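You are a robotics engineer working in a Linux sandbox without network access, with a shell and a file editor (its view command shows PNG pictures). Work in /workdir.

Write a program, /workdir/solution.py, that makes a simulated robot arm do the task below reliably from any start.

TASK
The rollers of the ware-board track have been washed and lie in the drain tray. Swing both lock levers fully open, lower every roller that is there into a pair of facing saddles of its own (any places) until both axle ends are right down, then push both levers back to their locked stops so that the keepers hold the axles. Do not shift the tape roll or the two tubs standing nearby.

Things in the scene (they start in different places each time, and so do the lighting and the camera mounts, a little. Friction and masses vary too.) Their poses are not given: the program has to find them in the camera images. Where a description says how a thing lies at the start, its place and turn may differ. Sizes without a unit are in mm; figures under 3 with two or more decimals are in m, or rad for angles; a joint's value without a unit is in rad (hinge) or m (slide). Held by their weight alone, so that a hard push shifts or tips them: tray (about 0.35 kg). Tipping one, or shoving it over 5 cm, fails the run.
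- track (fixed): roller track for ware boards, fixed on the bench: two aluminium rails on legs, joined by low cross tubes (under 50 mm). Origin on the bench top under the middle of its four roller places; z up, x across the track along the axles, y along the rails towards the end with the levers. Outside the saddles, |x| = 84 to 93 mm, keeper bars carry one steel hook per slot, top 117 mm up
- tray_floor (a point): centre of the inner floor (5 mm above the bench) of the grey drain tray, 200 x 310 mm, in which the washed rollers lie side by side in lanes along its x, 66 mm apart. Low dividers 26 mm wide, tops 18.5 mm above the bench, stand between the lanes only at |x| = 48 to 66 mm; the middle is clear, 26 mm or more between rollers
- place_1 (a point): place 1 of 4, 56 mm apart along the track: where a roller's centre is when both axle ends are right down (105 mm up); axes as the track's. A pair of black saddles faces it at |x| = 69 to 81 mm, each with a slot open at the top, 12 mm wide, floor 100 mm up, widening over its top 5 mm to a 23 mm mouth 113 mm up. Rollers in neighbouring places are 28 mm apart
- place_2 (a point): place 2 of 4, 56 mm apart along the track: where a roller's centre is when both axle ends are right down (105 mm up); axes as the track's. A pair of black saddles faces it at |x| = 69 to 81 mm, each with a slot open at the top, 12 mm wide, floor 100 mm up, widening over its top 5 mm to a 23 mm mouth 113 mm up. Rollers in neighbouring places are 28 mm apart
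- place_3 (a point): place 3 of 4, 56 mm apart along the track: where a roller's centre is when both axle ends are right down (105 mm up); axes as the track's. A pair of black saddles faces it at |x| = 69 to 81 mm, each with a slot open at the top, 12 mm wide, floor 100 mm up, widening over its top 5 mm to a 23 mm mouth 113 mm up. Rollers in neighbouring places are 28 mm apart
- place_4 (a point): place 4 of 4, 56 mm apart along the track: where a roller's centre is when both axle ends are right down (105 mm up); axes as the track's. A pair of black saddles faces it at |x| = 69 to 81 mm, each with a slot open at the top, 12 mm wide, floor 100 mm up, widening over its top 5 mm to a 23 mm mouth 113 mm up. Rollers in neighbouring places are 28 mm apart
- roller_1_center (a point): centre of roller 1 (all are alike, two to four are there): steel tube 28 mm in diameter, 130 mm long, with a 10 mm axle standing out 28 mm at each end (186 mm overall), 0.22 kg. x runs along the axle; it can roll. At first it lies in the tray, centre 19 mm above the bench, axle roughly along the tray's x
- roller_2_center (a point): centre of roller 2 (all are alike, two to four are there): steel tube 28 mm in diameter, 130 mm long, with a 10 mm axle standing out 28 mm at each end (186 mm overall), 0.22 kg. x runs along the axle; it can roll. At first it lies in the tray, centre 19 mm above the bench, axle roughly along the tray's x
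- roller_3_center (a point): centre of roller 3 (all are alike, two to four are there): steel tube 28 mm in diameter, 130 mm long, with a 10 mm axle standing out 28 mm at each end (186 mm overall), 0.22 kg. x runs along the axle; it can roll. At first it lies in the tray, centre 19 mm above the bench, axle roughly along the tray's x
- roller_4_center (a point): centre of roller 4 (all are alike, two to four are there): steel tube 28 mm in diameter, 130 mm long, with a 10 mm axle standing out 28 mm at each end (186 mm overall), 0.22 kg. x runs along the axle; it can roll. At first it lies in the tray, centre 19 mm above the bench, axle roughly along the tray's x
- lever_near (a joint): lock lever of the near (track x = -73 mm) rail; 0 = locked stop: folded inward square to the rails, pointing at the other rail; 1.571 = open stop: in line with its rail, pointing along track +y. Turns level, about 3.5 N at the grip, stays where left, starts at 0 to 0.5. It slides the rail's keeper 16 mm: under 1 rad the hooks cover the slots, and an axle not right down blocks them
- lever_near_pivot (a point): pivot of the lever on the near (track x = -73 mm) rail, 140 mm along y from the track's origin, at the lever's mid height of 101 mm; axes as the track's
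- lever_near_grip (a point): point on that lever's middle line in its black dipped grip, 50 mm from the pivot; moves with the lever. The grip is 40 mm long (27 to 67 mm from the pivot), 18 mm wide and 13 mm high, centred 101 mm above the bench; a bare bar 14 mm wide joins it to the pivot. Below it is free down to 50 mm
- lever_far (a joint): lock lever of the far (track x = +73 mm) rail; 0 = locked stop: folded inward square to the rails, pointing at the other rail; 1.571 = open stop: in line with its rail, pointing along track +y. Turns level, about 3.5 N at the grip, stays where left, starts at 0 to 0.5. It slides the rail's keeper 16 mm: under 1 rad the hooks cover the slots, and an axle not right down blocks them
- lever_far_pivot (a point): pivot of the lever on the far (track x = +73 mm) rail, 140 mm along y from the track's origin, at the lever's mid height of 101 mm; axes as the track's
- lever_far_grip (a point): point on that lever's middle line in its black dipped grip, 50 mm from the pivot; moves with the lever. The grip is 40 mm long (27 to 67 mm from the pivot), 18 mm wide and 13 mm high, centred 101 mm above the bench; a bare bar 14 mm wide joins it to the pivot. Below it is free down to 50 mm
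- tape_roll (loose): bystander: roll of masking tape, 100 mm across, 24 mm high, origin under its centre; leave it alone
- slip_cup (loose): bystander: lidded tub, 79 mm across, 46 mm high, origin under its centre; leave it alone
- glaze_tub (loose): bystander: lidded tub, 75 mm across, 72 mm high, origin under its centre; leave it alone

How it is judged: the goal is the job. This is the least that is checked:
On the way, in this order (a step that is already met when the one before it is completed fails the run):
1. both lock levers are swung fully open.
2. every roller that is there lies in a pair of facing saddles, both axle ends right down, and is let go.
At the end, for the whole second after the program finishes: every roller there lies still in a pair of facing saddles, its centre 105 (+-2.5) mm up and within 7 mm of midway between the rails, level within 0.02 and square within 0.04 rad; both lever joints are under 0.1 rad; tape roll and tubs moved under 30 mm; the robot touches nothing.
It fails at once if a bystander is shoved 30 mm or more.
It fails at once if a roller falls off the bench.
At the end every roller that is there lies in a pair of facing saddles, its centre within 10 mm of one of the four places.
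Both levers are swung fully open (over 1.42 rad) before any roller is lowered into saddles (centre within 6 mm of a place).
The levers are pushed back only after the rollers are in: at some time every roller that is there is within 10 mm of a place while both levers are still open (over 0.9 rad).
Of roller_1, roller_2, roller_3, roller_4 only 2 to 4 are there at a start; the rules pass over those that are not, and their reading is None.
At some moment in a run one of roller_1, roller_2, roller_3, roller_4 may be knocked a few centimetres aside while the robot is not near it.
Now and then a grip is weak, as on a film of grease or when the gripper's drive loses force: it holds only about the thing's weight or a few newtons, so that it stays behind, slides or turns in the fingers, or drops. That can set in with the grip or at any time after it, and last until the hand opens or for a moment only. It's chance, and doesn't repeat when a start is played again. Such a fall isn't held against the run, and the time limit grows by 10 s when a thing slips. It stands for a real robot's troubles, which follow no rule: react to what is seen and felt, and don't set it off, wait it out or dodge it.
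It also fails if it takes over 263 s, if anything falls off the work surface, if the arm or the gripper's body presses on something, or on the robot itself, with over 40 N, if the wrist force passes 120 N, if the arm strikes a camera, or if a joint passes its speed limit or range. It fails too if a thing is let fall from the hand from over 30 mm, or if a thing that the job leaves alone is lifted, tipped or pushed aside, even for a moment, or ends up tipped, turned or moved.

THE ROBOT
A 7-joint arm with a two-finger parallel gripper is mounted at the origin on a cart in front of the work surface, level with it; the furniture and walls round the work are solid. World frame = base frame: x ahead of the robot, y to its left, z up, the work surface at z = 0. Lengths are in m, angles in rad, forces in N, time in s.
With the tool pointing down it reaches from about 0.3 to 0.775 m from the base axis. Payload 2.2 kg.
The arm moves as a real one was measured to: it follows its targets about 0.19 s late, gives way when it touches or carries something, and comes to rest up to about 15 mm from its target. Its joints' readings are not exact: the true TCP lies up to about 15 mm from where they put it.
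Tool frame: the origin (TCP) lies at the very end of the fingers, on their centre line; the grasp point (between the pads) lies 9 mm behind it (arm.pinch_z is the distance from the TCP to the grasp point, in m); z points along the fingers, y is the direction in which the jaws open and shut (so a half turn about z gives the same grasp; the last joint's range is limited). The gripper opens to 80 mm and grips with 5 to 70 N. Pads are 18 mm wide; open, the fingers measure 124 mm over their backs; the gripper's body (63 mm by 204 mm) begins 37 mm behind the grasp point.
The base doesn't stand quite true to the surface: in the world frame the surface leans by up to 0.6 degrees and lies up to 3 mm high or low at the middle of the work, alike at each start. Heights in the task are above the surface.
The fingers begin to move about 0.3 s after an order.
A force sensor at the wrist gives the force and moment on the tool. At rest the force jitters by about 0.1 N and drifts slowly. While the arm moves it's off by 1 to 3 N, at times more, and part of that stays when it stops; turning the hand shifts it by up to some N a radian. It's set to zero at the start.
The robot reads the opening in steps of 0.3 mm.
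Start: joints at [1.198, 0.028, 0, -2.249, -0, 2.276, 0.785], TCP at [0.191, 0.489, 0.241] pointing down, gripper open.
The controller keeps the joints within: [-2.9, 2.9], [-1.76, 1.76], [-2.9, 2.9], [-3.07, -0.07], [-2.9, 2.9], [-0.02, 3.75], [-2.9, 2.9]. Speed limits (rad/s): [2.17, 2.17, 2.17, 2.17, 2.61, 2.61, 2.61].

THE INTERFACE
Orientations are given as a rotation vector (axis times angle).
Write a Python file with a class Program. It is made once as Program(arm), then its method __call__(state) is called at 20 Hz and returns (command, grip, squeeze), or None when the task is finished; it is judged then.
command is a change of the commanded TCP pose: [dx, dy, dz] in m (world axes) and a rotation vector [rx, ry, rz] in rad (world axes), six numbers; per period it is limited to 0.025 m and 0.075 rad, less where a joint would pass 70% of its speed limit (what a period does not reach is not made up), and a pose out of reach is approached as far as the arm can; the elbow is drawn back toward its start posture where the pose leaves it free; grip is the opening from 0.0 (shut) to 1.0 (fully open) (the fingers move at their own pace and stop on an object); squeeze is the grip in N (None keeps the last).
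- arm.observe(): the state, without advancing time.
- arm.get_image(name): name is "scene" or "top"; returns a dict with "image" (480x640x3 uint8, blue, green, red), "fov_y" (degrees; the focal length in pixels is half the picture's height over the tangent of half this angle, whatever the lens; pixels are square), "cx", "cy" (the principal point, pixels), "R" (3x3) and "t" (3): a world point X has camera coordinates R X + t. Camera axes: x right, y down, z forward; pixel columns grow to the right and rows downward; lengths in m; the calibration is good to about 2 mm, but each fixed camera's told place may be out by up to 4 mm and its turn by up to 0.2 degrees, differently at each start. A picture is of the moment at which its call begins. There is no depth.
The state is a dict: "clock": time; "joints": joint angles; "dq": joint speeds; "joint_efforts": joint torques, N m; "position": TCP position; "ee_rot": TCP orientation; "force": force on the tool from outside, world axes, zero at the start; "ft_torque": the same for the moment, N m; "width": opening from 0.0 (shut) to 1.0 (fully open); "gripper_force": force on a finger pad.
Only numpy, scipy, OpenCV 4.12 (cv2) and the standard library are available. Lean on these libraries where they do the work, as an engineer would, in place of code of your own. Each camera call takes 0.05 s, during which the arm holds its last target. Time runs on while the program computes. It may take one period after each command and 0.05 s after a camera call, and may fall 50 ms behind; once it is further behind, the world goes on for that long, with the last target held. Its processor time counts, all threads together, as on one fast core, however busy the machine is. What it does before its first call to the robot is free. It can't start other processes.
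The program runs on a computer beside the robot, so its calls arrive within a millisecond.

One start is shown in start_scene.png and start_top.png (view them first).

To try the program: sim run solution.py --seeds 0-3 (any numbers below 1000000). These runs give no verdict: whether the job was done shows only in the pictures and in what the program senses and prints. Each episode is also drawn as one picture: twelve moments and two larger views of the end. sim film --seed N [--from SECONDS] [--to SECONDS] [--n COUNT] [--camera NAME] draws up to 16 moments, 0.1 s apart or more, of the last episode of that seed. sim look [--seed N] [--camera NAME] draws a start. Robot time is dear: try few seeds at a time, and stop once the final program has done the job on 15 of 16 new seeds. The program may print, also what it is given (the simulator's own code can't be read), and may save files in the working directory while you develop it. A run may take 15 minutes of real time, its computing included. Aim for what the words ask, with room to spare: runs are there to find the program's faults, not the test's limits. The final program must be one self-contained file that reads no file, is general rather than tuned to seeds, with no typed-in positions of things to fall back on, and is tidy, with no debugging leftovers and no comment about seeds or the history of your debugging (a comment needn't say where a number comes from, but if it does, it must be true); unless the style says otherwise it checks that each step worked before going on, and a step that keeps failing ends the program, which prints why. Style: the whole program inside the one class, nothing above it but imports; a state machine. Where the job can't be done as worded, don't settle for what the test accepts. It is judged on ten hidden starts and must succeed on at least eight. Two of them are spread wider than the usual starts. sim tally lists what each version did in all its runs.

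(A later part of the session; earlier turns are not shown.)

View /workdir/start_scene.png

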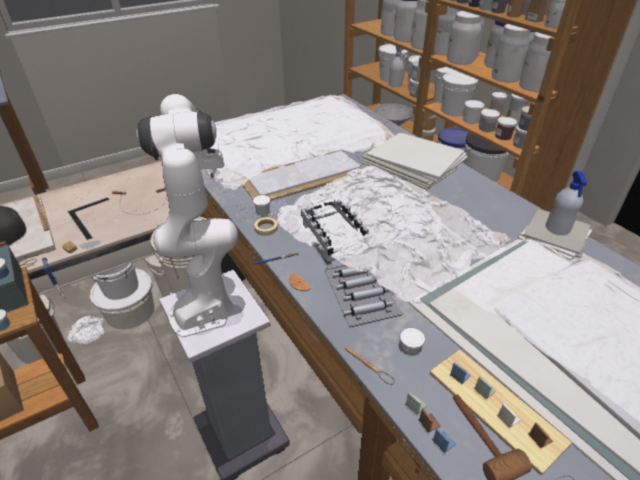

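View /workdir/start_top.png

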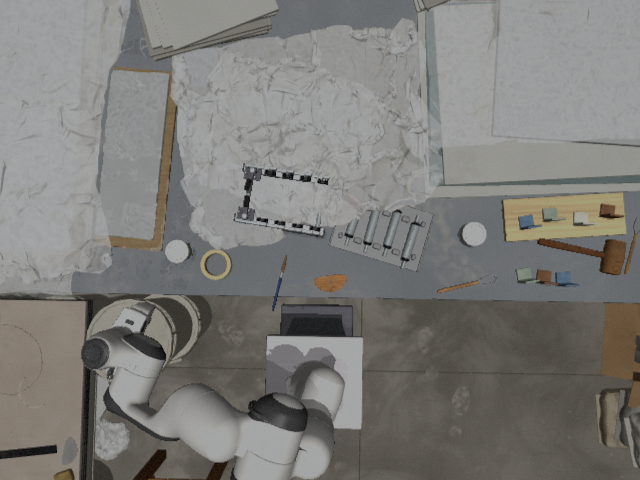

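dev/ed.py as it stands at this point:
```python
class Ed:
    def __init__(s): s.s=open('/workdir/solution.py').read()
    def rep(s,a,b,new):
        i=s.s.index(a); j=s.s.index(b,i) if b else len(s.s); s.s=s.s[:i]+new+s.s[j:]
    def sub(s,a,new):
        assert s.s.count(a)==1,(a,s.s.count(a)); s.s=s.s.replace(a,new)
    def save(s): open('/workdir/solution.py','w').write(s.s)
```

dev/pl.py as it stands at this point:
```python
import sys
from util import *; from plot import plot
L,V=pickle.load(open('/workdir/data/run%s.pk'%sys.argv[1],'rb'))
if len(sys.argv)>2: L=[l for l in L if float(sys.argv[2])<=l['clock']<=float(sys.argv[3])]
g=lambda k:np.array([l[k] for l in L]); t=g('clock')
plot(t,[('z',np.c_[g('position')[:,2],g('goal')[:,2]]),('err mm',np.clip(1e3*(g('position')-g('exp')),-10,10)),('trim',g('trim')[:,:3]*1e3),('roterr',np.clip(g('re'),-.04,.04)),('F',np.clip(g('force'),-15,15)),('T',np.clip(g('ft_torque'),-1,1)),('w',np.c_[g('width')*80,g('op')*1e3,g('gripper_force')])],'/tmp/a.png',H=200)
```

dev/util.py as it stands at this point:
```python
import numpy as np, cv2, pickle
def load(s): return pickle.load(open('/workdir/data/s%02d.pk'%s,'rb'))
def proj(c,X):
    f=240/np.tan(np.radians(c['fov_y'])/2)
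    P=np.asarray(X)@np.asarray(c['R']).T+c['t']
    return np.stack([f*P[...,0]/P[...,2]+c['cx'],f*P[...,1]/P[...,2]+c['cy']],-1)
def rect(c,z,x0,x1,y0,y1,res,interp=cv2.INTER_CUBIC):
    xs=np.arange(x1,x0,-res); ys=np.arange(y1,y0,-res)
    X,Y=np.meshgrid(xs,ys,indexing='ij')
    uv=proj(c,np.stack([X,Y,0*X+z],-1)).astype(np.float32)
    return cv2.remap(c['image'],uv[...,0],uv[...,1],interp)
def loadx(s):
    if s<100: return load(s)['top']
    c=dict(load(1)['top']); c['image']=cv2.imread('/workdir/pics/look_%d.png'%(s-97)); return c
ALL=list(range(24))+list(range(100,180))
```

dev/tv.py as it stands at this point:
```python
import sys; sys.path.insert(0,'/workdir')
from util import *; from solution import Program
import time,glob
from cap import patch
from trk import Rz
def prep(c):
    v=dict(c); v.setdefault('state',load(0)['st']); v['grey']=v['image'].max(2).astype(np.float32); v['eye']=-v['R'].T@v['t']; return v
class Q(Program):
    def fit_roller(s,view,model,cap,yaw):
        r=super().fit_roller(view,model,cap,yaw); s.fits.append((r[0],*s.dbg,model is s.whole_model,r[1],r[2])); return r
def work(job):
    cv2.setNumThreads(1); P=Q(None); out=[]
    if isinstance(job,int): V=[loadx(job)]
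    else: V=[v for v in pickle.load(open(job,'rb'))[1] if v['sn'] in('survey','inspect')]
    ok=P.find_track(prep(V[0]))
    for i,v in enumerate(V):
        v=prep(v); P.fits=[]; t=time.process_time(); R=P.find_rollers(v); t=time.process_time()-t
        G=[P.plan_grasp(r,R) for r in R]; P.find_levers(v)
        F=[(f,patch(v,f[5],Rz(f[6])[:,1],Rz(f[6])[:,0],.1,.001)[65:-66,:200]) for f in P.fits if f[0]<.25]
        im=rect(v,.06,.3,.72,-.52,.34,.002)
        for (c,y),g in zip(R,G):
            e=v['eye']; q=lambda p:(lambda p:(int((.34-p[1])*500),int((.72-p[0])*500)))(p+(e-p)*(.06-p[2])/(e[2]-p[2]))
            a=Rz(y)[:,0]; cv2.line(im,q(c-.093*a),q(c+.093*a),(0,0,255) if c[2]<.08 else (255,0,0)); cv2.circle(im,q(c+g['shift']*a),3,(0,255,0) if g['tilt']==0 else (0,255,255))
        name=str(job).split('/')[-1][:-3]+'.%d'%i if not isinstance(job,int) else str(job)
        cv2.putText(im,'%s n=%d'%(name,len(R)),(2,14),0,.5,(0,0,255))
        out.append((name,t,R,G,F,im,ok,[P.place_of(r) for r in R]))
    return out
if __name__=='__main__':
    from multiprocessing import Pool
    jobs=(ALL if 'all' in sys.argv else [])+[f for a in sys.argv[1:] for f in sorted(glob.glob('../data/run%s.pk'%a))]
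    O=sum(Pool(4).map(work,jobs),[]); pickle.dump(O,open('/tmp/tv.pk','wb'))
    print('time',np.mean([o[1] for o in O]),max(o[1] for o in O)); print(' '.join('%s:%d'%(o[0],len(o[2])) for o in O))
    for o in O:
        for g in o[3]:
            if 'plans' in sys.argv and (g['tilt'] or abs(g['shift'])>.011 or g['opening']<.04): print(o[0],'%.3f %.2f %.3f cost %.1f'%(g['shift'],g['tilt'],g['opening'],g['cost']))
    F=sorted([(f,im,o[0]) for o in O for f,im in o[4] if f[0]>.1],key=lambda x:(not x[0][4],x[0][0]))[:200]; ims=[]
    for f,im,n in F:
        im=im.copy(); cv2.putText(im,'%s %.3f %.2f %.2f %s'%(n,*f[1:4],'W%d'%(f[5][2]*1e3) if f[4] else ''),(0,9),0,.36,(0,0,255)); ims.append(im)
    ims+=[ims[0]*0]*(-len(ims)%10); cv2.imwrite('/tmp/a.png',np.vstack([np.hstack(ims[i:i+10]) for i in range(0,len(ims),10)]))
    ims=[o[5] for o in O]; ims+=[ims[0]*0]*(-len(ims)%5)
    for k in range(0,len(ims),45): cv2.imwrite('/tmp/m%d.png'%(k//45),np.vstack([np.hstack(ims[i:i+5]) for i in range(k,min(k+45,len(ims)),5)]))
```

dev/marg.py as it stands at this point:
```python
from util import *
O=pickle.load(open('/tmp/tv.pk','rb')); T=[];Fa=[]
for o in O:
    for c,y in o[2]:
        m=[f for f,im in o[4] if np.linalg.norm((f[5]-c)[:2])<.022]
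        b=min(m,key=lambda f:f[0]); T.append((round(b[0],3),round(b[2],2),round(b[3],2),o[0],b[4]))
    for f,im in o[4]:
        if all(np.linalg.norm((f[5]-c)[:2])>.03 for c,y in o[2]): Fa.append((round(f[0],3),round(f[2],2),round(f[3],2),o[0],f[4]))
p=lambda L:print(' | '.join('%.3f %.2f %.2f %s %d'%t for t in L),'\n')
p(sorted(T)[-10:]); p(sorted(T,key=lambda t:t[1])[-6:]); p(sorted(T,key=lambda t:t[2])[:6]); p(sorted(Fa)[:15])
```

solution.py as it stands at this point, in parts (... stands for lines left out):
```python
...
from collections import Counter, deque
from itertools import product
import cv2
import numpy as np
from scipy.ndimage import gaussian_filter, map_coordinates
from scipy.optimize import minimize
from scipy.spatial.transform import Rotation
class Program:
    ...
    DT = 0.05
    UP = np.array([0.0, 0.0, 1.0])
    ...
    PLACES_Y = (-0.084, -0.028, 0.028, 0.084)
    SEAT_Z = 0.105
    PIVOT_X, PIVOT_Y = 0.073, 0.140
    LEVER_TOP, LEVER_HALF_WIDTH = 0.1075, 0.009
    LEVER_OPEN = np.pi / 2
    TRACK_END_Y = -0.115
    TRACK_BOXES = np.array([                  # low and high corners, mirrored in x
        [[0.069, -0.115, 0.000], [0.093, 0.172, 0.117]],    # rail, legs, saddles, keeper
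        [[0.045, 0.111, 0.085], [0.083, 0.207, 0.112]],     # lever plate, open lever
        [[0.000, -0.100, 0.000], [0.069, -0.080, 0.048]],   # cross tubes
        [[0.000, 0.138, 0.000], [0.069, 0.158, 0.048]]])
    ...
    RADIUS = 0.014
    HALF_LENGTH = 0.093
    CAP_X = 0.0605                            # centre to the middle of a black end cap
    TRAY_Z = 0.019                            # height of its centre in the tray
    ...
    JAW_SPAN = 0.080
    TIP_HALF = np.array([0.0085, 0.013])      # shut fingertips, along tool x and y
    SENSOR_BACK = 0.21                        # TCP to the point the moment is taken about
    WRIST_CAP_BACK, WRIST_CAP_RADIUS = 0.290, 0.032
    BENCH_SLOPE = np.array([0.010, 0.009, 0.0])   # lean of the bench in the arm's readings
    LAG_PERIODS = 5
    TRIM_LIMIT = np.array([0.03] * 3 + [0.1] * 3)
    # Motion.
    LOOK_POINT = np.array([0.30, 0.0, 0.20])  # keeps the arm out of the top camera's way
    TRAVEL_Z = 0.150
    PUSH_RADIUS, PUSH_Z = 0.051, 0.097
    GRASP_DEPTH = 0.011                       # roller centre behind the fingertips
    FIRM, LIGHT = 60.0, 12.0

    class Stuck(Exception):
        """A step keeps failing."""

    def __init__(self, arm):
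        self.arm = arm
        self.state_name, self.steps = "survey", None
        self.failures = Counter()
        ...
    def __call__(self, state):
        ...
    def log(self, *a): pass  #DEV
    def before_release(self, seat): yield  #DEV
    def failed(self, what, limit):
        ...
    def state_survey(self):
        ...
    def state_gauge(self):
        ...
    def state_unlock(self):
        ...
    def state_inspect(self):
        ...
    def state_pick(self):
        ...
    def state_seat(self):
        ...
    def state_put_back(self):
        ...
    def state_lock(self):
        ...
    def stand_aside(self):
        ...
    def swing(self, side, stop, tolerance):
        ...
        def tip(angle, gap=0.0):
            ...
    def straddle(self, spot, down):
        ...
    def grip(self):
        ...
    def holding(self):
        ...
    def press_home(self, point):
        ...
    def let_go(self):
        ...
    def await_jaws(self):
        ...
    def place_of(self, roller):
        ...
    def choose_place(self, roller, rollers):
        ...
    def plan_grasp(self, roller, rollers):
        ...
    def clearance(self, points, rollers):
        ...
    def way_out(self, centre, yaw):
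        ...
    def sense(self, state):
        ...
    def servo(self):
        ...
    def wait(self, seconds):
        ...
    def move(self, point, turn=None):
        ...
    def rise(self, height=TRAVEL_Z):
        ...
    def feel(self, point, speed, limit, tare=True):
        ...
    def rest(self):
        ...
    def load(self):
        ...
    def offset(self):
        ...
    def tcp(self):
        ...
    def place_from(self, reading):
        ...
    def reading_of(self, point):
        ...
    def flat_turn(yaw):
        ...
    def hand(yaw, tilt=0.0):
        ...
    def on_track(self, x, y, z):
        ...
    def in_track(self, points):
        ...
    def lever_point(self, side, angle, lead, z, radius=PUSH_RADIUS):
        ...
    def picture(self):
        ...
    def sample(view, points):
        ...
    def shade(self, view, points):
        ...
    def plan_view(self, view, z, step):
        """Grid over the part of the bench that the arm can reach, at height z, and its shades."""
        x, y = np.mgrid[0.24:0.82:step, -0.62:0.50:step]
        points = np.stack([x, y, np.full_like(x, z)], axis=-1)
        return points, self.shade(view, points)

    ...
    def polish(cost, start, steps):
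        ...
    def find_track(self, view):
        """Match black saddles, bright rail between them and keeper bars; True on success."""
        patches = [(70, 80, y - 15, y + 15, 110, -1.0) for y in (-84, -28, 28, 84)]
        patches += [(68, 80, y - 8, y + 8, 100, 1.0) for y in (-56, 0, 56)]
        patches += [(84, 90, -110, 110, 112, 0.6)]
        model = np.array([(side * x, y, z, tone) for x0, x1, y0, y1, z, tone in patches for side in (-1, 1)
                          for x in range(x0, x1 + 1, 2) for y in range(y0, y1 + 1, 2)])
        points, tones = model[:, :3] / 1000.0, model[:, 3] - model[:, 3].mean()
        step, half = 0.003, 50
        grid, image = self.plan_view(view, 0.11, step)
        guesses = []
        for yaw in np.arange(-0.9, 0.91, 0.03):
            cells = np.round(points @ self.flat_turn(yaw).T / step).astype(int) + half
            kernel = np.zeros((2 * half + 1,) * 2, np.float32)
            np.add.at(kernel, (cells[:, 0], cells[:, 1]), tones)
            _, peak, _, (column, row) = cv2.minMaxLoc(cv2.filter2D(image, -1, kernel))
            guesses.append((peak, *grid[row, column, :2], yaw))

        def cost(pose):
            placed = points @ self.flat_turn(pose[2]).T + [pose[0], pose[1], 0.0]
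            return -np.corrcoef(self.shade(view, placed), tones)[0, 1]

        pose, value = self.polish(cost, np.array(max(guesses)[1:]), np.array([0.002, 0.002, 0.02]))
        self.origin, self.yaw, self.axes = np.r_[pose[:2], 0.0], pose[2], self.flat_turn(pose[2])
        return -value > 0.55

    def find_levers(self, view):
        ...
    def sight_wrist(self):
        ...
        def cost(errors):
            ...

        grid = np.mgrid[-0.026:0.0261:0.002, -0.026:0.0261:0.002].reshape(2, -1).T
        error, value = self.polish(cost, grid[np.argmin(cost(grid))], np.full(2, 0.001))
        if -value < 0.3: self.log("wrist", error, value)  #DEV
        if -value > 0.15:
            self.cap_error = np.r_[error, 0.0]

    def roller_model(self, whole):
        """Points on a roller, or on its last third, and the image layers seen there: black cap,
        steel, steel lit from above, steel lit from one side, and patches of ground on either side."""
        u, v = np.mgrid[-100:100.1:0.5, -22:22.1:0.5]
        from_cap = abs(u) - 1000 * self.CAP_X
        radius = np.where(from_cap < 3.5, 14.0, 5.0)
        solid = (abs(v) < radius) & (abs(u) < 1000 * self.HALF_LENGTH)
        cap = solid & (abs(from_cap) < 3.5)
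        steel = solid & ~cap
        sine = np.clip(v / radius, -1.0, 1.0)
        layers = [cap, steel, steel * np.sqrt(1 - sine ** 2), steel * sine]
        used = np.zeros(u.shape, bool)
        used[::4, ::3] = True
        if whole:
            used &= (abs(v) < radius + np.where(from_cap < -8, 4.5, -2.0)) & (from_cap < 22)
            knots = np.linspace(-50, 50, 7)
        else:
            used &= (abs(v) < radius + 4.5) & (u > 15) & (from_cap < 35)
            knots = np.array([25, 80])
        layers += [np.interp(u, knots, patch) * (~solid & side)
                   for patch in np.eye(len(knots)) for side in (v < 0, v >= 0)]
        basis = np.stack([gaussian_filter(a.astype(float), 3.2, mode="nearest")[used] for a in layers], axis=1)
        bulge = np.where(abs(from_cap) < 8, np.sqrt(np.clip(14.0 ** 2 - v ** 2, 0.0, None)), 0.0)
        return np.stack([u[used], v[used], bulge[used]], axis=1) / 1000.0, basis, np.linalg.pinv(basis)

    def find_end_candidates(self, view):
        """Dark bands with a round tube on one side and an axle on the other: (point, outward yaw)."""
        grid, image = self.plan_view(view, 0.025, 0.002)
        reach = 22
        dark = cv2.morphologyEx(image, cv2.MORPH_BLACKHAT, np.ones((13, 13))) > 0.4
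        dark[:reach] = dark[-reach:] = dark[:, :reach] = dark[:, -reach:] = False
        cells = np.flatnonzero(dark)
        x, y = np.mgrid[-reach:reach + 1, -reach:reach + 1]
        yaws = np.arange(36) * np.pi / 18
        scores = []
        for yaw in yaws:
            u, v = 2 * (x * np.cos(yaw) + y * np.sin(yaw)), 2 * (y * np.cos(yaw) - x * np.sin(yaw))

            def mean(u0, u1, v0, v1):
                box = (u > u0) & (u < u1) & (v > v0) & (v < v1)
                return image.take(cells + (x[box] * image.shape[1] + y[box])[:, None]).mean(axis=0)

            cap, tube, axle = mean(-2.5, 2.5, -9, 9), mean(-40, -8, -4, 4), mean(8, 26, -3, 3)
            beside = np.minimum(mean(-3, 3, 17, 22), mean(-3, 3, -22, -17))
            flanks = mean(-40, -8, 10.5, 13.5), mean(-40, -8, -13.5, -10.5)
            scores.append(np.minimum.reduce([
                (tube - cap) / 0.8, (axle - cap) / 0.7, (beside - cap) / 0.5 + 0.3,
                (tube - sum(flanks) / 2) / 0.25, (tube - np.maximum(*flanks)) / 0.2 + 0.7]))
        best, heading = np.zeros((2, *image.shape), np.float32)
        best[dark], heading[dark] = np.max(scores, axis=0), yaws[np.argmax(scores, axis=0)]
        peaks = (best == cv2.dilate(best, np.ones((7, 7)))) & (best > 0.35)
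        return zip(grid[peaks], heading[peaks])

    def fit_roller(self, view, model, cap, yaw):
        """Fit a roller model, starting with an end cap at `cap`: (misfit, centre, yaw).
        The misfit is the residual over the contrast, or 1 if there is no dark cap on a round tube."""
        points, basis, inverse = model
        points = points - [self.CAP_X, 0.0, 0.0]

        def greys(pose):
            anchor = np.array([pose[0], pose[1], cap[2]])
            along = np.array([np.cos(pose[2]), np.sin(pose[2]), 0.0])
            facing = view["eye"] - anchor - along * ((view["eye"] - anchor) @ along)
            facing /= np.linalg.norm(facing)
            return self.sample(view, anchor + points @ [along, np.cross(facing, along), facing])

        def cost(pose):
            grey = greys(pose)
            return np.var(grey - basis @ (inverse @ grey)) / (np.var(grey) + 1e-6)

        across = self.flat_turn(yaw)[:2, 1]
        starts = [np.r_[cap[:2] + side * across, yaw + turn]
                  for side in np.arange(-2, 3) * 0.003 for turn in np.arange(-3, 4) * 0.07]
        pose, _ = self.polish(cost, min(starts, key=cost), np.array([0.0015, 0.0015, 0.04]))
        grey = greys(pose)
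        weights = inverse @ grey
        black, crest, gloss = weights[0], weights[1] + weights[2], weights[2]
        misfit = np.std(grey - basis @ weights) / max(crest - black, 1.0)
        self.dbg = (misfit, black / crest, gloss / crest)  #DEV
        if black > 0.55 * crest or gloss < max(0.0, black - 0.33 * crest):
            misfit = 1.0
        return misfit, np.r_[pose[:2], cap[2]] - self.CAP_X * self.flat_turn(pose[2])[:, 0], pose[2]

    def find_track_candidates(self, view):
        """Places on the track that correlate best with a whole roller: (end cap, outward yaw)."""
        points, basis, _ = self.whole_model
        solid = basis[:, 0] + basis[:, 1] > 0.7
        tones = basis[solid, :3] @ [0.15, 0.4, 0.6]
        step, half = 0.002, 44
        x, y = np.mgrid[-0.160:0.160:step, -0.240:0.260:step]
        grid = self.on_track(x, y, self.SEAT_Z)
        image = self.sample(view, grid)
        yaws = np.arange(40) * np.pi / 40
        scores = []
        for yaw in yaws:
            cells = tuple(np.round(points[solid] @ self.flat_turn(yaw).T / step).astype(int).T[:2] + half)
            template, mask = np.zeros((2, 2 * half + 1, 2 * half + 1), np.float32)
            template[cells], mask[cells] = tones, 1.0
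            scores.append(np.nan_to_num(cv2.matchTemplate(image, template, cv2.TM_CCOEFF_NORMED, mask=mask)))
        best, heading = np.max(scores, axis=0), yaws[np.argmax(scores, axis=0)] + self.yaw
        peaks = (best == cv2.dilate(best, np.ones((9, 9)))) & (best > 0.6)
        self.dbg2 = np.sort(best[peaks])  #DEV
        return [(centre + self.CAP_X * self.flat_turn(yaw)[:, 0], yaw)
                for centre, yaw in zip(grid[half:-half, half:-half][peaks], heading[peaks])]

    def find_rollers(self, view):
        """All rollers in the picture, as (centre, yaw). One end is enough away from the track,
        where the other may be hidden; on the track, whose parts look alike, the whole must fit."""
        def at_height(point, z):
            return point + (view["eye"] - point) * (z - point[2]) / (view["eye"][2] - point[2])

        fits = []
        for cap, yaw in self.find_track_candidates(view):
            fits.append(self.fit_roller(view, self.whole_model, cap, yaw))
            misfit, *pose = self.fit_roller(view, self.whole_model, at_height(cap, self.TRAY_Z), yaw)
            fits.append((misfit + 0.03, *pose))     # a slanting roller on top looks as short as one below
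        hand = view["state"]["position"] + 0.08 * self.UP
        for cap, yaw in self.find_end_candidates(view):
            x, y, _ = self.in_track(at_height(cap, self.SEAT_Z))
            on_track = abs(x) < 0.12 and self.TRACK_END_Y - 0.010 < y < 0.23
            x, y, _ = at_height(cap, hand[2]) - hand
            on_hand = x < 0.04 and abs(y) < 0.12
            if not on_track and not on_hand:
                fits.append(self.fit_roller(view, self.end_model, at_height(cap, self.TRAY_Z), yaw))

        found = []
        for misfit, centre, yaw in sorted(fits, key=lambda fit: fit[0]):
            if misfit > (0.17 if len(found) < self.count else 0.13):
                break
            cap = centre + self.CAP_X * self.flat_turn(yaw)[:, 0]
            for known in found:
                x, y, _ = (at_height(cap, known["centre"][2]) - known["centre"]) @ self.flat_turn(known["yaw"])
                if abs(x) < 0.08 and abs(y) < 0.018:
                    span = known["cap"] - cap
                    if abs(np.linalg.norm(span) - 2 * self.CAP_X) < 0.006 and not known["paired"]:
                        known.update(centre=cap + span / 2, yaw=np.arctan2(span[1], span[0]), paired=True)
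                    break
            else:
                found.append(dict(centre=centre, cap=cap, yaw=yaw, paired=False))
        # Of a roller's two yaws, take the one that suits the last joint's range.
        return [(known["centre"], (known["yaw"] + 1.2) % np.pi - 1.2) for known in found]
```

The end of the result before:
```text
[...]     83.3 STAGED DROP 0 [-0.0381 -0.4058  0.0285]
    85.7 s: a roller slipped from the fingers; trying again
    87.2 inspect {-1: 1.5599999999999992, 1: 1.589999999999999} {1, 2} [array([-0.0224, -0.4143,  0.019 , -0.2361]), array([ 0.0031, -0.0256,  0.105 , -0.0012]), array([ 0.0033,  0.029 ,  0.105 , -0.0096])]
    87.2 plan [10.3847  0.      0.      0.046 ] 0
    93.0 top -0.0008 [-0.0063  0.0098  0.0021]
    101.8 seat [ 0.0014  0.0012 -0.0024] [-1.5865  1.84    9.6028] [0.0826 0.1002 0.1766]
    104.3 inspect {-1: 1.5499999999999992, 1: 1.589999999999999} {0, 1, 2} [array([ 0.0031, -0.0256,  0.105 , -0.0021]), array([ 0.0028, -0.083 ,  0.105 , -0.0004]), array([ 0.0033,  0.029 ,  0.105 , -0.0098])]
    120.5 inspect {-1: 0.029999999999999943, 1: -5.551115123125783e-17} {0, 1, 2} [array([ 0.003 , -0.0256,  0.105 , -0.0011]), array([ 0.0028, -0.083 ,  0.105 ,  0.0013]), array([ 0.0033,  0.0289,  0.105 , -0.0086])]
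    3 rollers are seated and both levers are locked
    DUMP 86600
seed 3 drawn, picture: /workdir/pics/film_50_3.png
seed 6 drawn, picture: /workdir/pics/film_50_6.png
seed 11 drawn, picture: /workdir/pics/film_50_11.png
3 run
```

```bash
cd /workdir/dev; cat > v5.py <<'E'
from tv import *
L,V=pickle.load(open('../data/run20.pk','rb')); P=Q(None); P.find_track(prep(V[0])); V=[prep(v) for v in V if v['sn'] in('survey','inspect')]; ims=[]
for i in (0,1,2,3):
    v=V[i]; P.fits=[]; P.find_rollers(v); print(i,P.dbg2.round(2))
    for f in P.fits:
        if f[1]<.17: print('   ',np.round(f[1:4],3),f[4],P.in_track(f[5]).round(3),round(f[6]-P.yaw,2))
    ims.append(np.clip(patch(v,P.on_track(-.05,-.2,.05),-P.axes[:,0],-P.axes[:,1],.33,.00066)[250:720,:1000]*1.5,0,255))
cv2.imwrite('/tmp/a.png',np.vstack([np.hstack(ims[:2]),np.hstack(ims[2:])]))
v=V[0]; c=P.on_track(-.0971,-.3751,.019); np.set_printoptions(linewidth=200)
print(P.sample(v,c+np.array([[(a,b,0) for b in np.arange(-.024,.0241,.002)] for a in (-.08,-.061,-.04,0)])).round())
E
python3 v5.py
```

View /tmp/a.png

```text
0 []
    [ 0.125  0.45  -0.023] False [-0.264  0.155  0.019] 4.58
    [ 0.121  0.437 -0.013] False [-0.253  0.153  0.019] 4.41
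    [0.097 0.361 0.186] False [-0.097 -0.375  0.019] 3.16
    [0.088 0.194 0.239] False [-0.089 -0.239  0.019] 3.12
    [0.088 0.193 0.242] False [-0.089 -0.239  0.019] 3.12
    [ 0.107  0.443 -0.062] False [-0.156 -0.12   0.019] 4.67
    [0.11  0.097 0.157] False [-0.088 -0.24   0.019] -0.07
1 [0.61 0.66]
    [0.089 0.204 0.25 ] False [-0.089 -0.239  0.019] 3.12
    [0.089 0.204 0.253] False [-0.089 -0.239  0.019] 3.12
    [0.11  0.106 0.176] False [-0.088 -0.241  0.019] -0.07
2 [0.61 0.67]
    [ 0.114  0.425 -0.058] False [-0.205  0.017  0.019] 1.34
    [ 0.13   0.444 -0.017] False [-0.189  0.137  0.019] 4.68
    [0.133 0.505 0.012] False [-0.171 -0.241  0.019] 1.52
    [0.098 0.365 0.188] False [-0.097 -0.375  0.019] 3.15
    [0.133 0.505 0.012] False [-0.171 -0.241  0.019] 1.52
    [ 0.16   0.722 -0.002] False [-0.122 -0.299  0.019] 1.47
    [ 0.157  0.445 -0.129] False [-0.053 -0.124  0.019] 4.84
    [0.152 0.474 0.005] False [-0.056 -0.245  0.019] 1.54
3 [0.61 0.67]
    [0.156 0.497 0.036] False [-0.194  0.138  0.019] 4.66
    [0.156 0.496 0.037] False [-0.194  0.138  0.019] 4.66
    [0.146 0.503 0.015] False [-0.169 -0.241  0.019] 1.54
    [0.146 0.502 0.015] False [-0.169 -0.241  0.019] 1.54
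    [ 0.16   0.483 -0.016] False [-0.119 -0.243  0.019] 1.48
    [ 0.16   0.483 -0.017] False [-0.119 -0.243  0.019] 1.48
    [ 0.163  0.722 -0.023] False [-0.121 -0.3    0.019] 1.48
    [ 0.16   0.483 -0.017] False [-0.119 -0.243  0.019] 1.48
    [ 0.11   0.445 -0.056] False [-0.101 -0.121  0.019] 4.69
    [0.149 0.459 0.014] False [-0.057 -0.245  0.019] 1.55
    [0.149 0.46  0.013] False [-0.057 -0.245  0.019] 1.55
    [ 0.154  0.435 -0.13 ] False [-0.053 -0.124  0.019] 4.84
    [ 0.135  0.467 -0.156] False [-0.094 -0.372  0.019] -0.07
[[ 96.  96.  96.  96.  96.  96.  96. 103. 114. 134. 136. 130. 107.  94.  91.  92.  91.  76.  70.  70.  71.  72.  73.  83.  97.]
 [ 95.  94.  86.  78.  69.  62.  58.  61.  60.  59.  57.  55.  56.  55.  53.  53.  52.  52.  59.  67.  69.  71.  76.  87.  95.]
 [ 77.  82.  91. 100. 114. 142. 152. 153. 150. 147. 143. 136. 129. 117. 106.  96.  88.  80.  75.  71.  69.  69.  69.  69.  69.]
 [ 97.  99. 102. 109. 132. 151. 152. 151. 149. 144. 139. 131. 121. 110. 100.  92.  85.  80.  76.  73.  71.  69.  70.  71.  70.]]
[ WARN:0@2.945] global loadsave.cpp:1063 imwrite_ Unsupported depth image for selected encoder is fallbacked to CV_8U.
```

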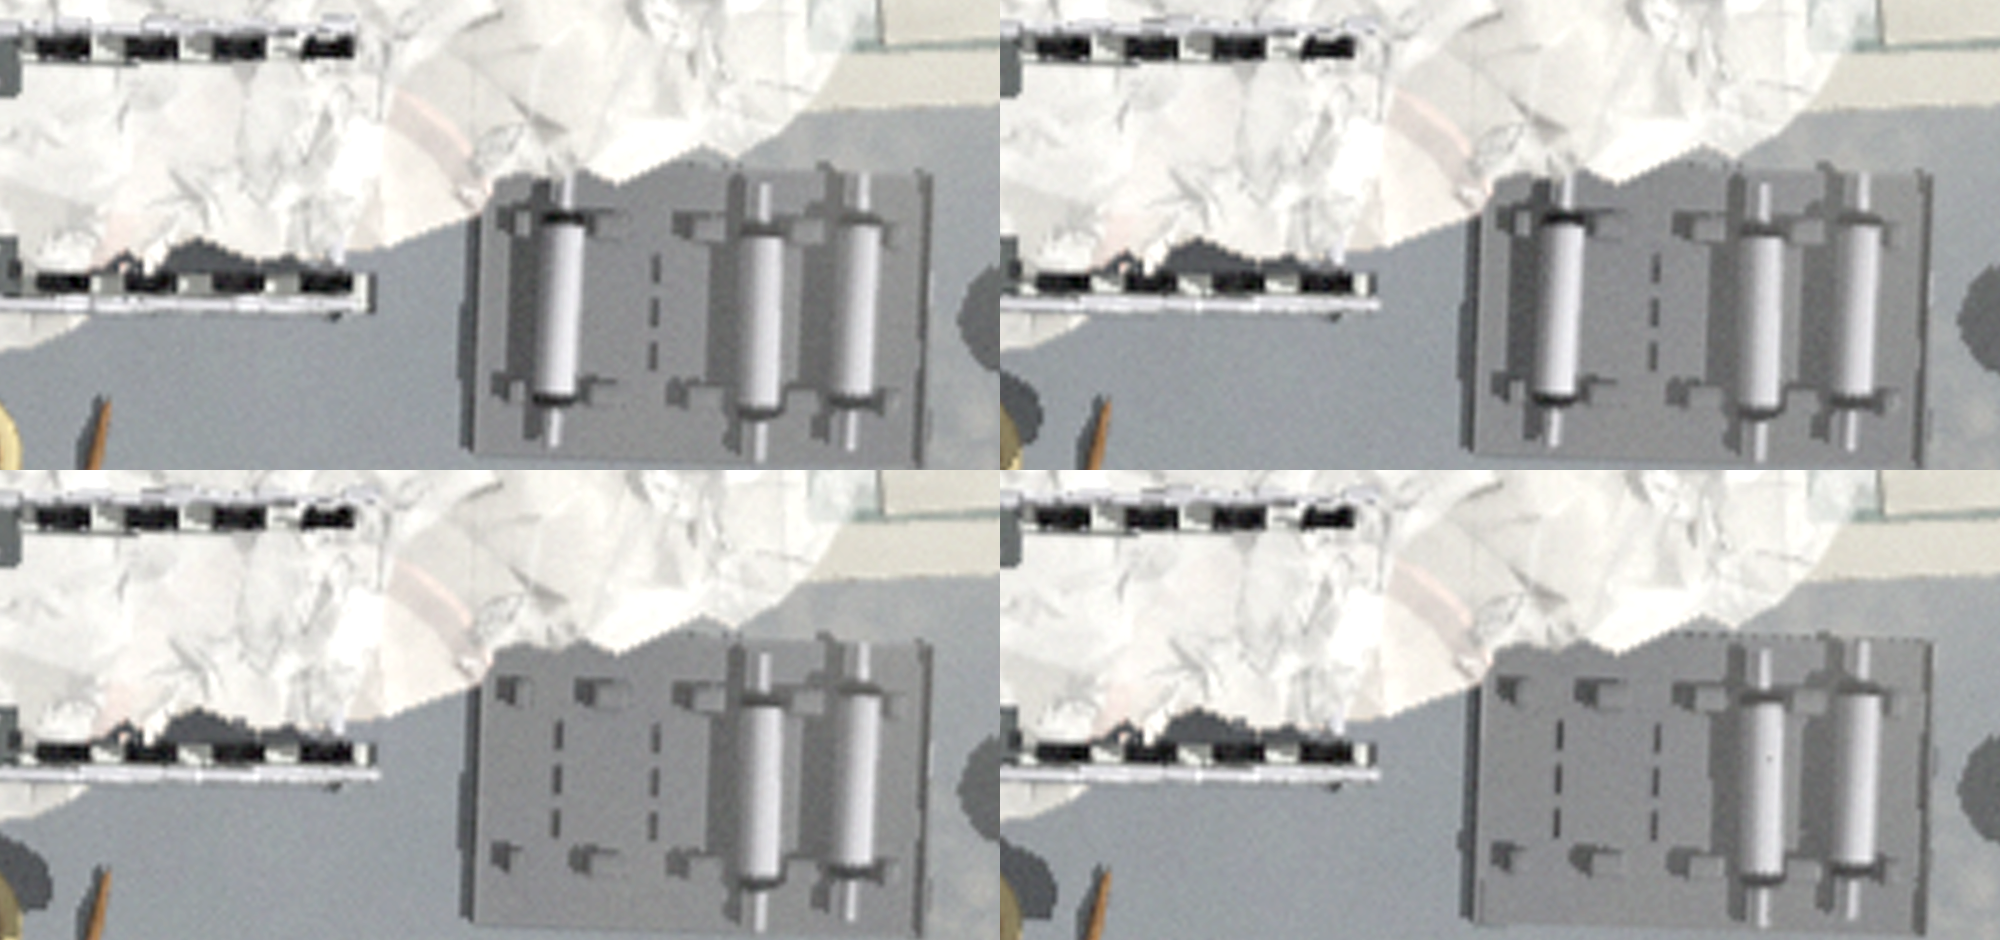

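```bash
cd /workdir; mkdir -p data/look; for s in $(seq 100 179); do cp pics/look_$((s-97)).png data/look/$s.png; done; for s in $(seq 180 339); do f=$(sim look --seed $s --camera top | sed 's/.*picture: //'); mv $f data/look/$s.png; done; ls data/look | wc -l; cd dev; sed -i "s|'/workdir/pics/look_%d.png'%(s-97)|'/workdir/data/look/%d.png'%s|; s/range(100,180)/range(100,340)/" util.py
```

```bash
cd /workdir/dev; python3 - <<'E'
from ed import Ed
e=Ed()
e.rep('    def roller_model','    def find_track_candidates','''    def roller_model(self, whole):
        """Points on a roller, or on its last third, and two linear models of the greys seen there:
        the roller on patchy ground, and the same ground crossed by dark bands and nothing more."""
        u, v = np.mgrid[-100:100.1:0.5, -22:22.1:0.5]
        from_cap = abs(u) - 1000 * self.CAP_X
        radius = np.where(from_cap < 3.5, 14.0, 5.0)
        solid = (abs(v) < radius) & (abs(u) < 1000 * self.HALF_LENGTH)
        band = abs(from_cap) < 3.5
        steel = solid & ~band
        sine = np.clip(v / radius, -1.0, 1.0)
        used = np.zeros(u.shape, bool)
        used[::5, 2::4] = True
        if whole:
            used &= (abs(v) < radius + np.where(from_cap < -8, 4.5, -2.0)) & (from_cap < 22)
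            knots = np.linspace(-50, 50, 7)
        else:
            used &= (abs(v) < radius + 4.5) & (u > 15) & (from_cap < 35)
            knots = np.array([25, 80])
        ground = [np.interp(u, knots, patch) * side for patch in np.eye(len(knots)) for side in (v < 0, v >= 0)]
        roller = [solid & band, steel, steel * np.sqrt(1 - sine ** 2), steel * sine] + [g * ~solid for g in ground]
        blank = [band, solid & band] + ground
        bases = [np.stack([gaussian_filter(layer.astype(np.float32), 3.2, mode="nearest")[used] for layer in layers])
                 for layers in (roller, blank)]
        bulge = np.where(abs(from_cap) < 8, np.sqrt(np.clip(14.0 ** 2 - v ** 2, 0.0, None)), 0.0)
        return dict(points=np.stack([u[used], v[used], bulge[used]], axis=1) / 1000.0,
                    bases=[(basis, np.linalg.pinv(basis)) for basis in bases])

    def misfit(self, model, greys):
        """How badly rows of greys fit a roller: the residual against the cap's contrast and
        against what tube and axle explain. Fits without a dark cap are penalised."""
        (basis, inverse), (blank, blank_inverse) = model["bases"]
        weights = greys @ inverse
        residual = np.var(greys - weights @ basis, axis=-1)
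        explained = np.var(greys - greys @ blank_inverse @ blank, axis=-1) - residual
        black, crest = weights[..., 0], weights[..., 1] + weights[..., 2]
        contrast = np.maximum(crest - black, 1.0)
        self.dbg = (np.sqrt(residual) / contrast, np.sqrt(np.maximum(explained, 0)) / contrast, black / np.maximum(crest, 1), weights[..., 2] / np.maximum(crest, 1))  #DEV
        return (np.sqrt(residual) / contrast + 0.05 * np.sqrt(residual / np.maximum(explained, 0.01))
                + np.maximum(0.0, black / (black + contrast) - 0.5))

    def find_end_candidates(self, view):
        """Dark spots at which a roller's end fits roughly: (end cap, outward yaw)."""
        step, border = 0.002, 26
        grid, image = self.plan_view(view, 0.025, step)
        dark = cv2.morphologyEx(cv2.blur(np.log(image + 10.0), (2, 2)), cv2.MORPH_BLACKHAT, np.ones((7, 7))) > 0.25
        dark[:border] = dark[-border:] = dark[:, :border] = dark[:, -border:] = False
        cells = np.flatnonzero(dark)[:, None]
        points = self.end_model["points"] - [self.CAP_X, 0.0, 0.0]
        yaws = np.arange(40) * np.pi / 20
        misfits = []
        for yaw in yaws:
            rows, columns, _ = np.round(points @ self.flat_turn(yaw).T / step).astype(int).T
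            misfits.append(self.misfit(self.end_model, image.take(cells + rows * image.shape[1] + columns)))
        best, heading = np.ones((2, *image.shape), np.float32)
        best[dark], heading[dark] = np.min(misfits, axis=0), yaws[np.argmin(misfits, axis=0)]
        peaks = (best == cv2.erode(best, np.ones((7, 7)))) & (best < 0.30)
        self.dbg3 = dark.sum(), peaks.sum()  #DEV
        return zip(grid[peaks], heading[peaks])

    def fit_roller(self, view, model, cap, yaw):
        """Fit a roller model, starting with an end cap at `cap`: (misfit, centre, yaw)."""
        points = model["points"] - [self.CAP_X, 0.0, 0.0]

        def cost(pose):
            anchor = np.array([pose[0], pose[1], cap[2]])
            along = np.array([np.cos(pose[2]), np.sin(pose[2]), 0.0])
            facing = view["eye"] - anchor - along * ((view["eye"] - anchor) @ along)
            facing /= np.linalg.norm(facing)
            return self.misfit(model, self.sample(view, anchor + points @ [along, np.cross(facing, along), facing]))

        pose, misfit = self.polish(cost, np.r_[cap[:2], yaw], np.array([0.002, 0.002, 0.06]))
        cost(pose)  #DEV
        return misfit, np.r_[pose[:2], cap[2]] - self.CAP_X * self.flat_turn(pose[2])[:, 0], pose[2]

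''')
e.sub('''        points, basis, _ = self.whole_model
        solid = basis[:, 0] + basis[:, 1] > 0.7
        tones = basis[solid, :3] @ [0.15, 0.4, 0.6]''','''        points, basis = self.whole_model["points"], self.whole_model["bases"][0][0]
        solid = basis[0] + basis[1] > 0.7
        tones = [0.15, 0.4, 0.6] @ basis[:3, solid]''')
e.sub('''at height z, and its shades."""''','''at height z, and its greys."""''')
e.sub('        return points, self.shade(view, points)','        return points, self.sample(view, points)')
e.sub('''        grid, image = self.plan_view(view, 0.11, step)
''','''        grid, image = self.plan_view(view, 0.11, step)
        image = np.log(image + 10.0)
''')
e.sub('(0.17 if len(found) < self.count else 0.13)','(self.FAINT_MISFIT if len(found) < self.count else self.CLEAR_MISFIT)')
e.sub('''    class Stuck''','''    # Vision: worst fit taken for a roller, and worst while one is known to be missing.
    CLEAR_MISFIT, FAINT_MISFIT = 0.19, 0.23

    class Stuck''')
e.save()
s=open('tv.py').read()
s=s.replace("(r[0],*s.dbg,model is s.whole_model,r[1],r[2])","(r[0],*s.dbg[:3],model is s.whole_model,r[1],r[2],s.dbg[3])").replace("if f[0]<.25","if f[0]<.3").replace("if f[0]>.1]","if f[0]>.16]").replace("%s %.3f %.2f %.2f %s'%(n,*f[1:4]","%s %.3f %.2f %.2f %.2f %s'%(n,*f[0:4]")
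s=s.replace("print(' '.join('%s:%d'%(o[0],len(o[2])) for o in O))","print(' '.join('%s:%d'%(o[0],len(o[2])) for o in O if 'run' in o[0]))")
open('tv.py','w').write(s)
E
cat > marg.py <<'E'
from util import *
O=pickle.load(open('/tmp/tv.pk','rb')); T=[];Fa=[]
for o in O:
    for c,y in o[2]:
        m=[(f,im) for f,im in o[4] if np.linalg.norm((f[5]-c)[:2])<.022]
        if m: b,im=min(m,key=lambda f:f[0][0]); T.append((b,im,o[0]))
    seen=[]
    for f,im in sorted(o[4],key=lambda f:f[0][0]):
        cap=f[5][:2]+.0605*np.array([np.cos(f[6]),np.sin(f[6])])
        near=lambda c,y:abs((cap-c[:2])@[np.cos(y),np.sin(y)])<.08 and abs((cap-c[:2])@[-np.sin(y),np.cos(y)])<.022
        if not any(near(c,y) for c,y in o[2]) and all(np.linalg.norm(cap-s)>.01 for s in seen): Fa.append((f,im,o[0])); seen.append(cap)
T.sort(key=lambda t:-t[0][0]); Fa.sort(key=lambda t:t[0][0]); ims=[]
for f,im,n in T[:80][::-1]+Fa[:100]:
    im=im.copy(); cv2.putText(im,'%s %.3f %s'%(n,f[0],'W' if f[4] else ''),(0,9),0,.36,(0,0,255) if len(ims)>=80 else (0,255,0)); cv2.putText(im,'%.3f %.3f %.2f %.2f'%(*f[1:4],f[7]),(0,67),0,.36,(0,255,255)); ims.append(im)
ims+=[ims[0]*0]*(-len(ims)%10); cv2.imwrite('/tmp/a.png',np.vstack([np.hstack(ims[i:i+10]) for i in range(0,len(ims),10)]))
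print(len(T),np.percentile([t[0][0] for t in T],[50,90,99,100]).round(3),[round(t[0][0],3) for t in Fa[:10]])
E
time OMP_NUM_THREADS=1 python3 tv.py all '*' | cut -c1-3000; python3 marg.py
```

View /tmp/a.png

```text
240
```

```text
time 0.5873276579293195 1.0528523849999978
run0.0:3 run0.1:3 run0.2:3 run0.3:3 run0.4:3 run0.5:3 run0.6:3 run1.0:4 run1.1:4 run1.2:4 run1.3:4 run1.4:4 run1.5:4 run1.6:4 run1.7:4 run1.8:4 run1.9:4 run10.0:2 run101.0:4 run101.1:4 run101.2:4 run101.3:4 run101.4:4 run101.5:4 run101.6:4 run11.0:3 run11.1:3 run11.2:3 run11.3:3 run11.4:3 run11.5:3 run11.6:3 run11.7:3 run11.8:3 run12.0:4 run12.1:4 run12.2:4 run12.3:4 run12.4:4 run12.5:4 run12.6:4 run12.7:4 run12.8:4 run12.9:4 run12.10:4 run15.0:4 run15.1:4 run15.2:4 run15.3:4 run15.4:4 run15.5:4 run15.6:4 run157.0:4 run157.1:4 run157.2:4 run157.3:4 run157.4:4 run157.5:4 run157.6:4 run16.0:3 run16.1:3 run16.2:3 run16.3:3 run16.4:3 run16.5:3 run16.6:3 run16.7:3 run16.8:3 run175.0:2 run175.1:2 run175.2:2 run175.3:2 run175.4:2 run20.0:3 run20.1:3 run20.2:2 run20.3:2 run20.4:2 run20.5:2 run3.0:3 run3.1:3 run3.2:3 run3.3:3 run3.4:3 run3.5:3 run3.6:3 run3.7:3 run3.8:3 run5.0:4 run5.1:4 run5.2:4 run5.3:4 run5.4:4 run5.5:4 run5.6:4 run5.7:4 run6.0:3 run6.1:3 run6.2:3 run6.3:3 run6.4:3 run6.5:3 run6.6:3 run6.7:3 run6.8:3 run6.9:3 run8.0:2 run8.1:2 run8.2:2 run8.3:2 run8.4:2 run9.0:4 run9.1:4 run9.2:4 run9.3:4 run9.4:4 run9.5:4 run9.6:4
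1198 [0.098 0.118 0.139 0.19 ] [np.float64(0.19), np.float64(0.196), np.float64(0.203), np.float64(0.203), np.float64(0.204), np.float64(0.204), np.float64(0.205), np.float64(0.205), np.float64(0.206), np.float64(0.208)]

real	1m47.558s
user	5m36.674s
sys	0m3.185s
```

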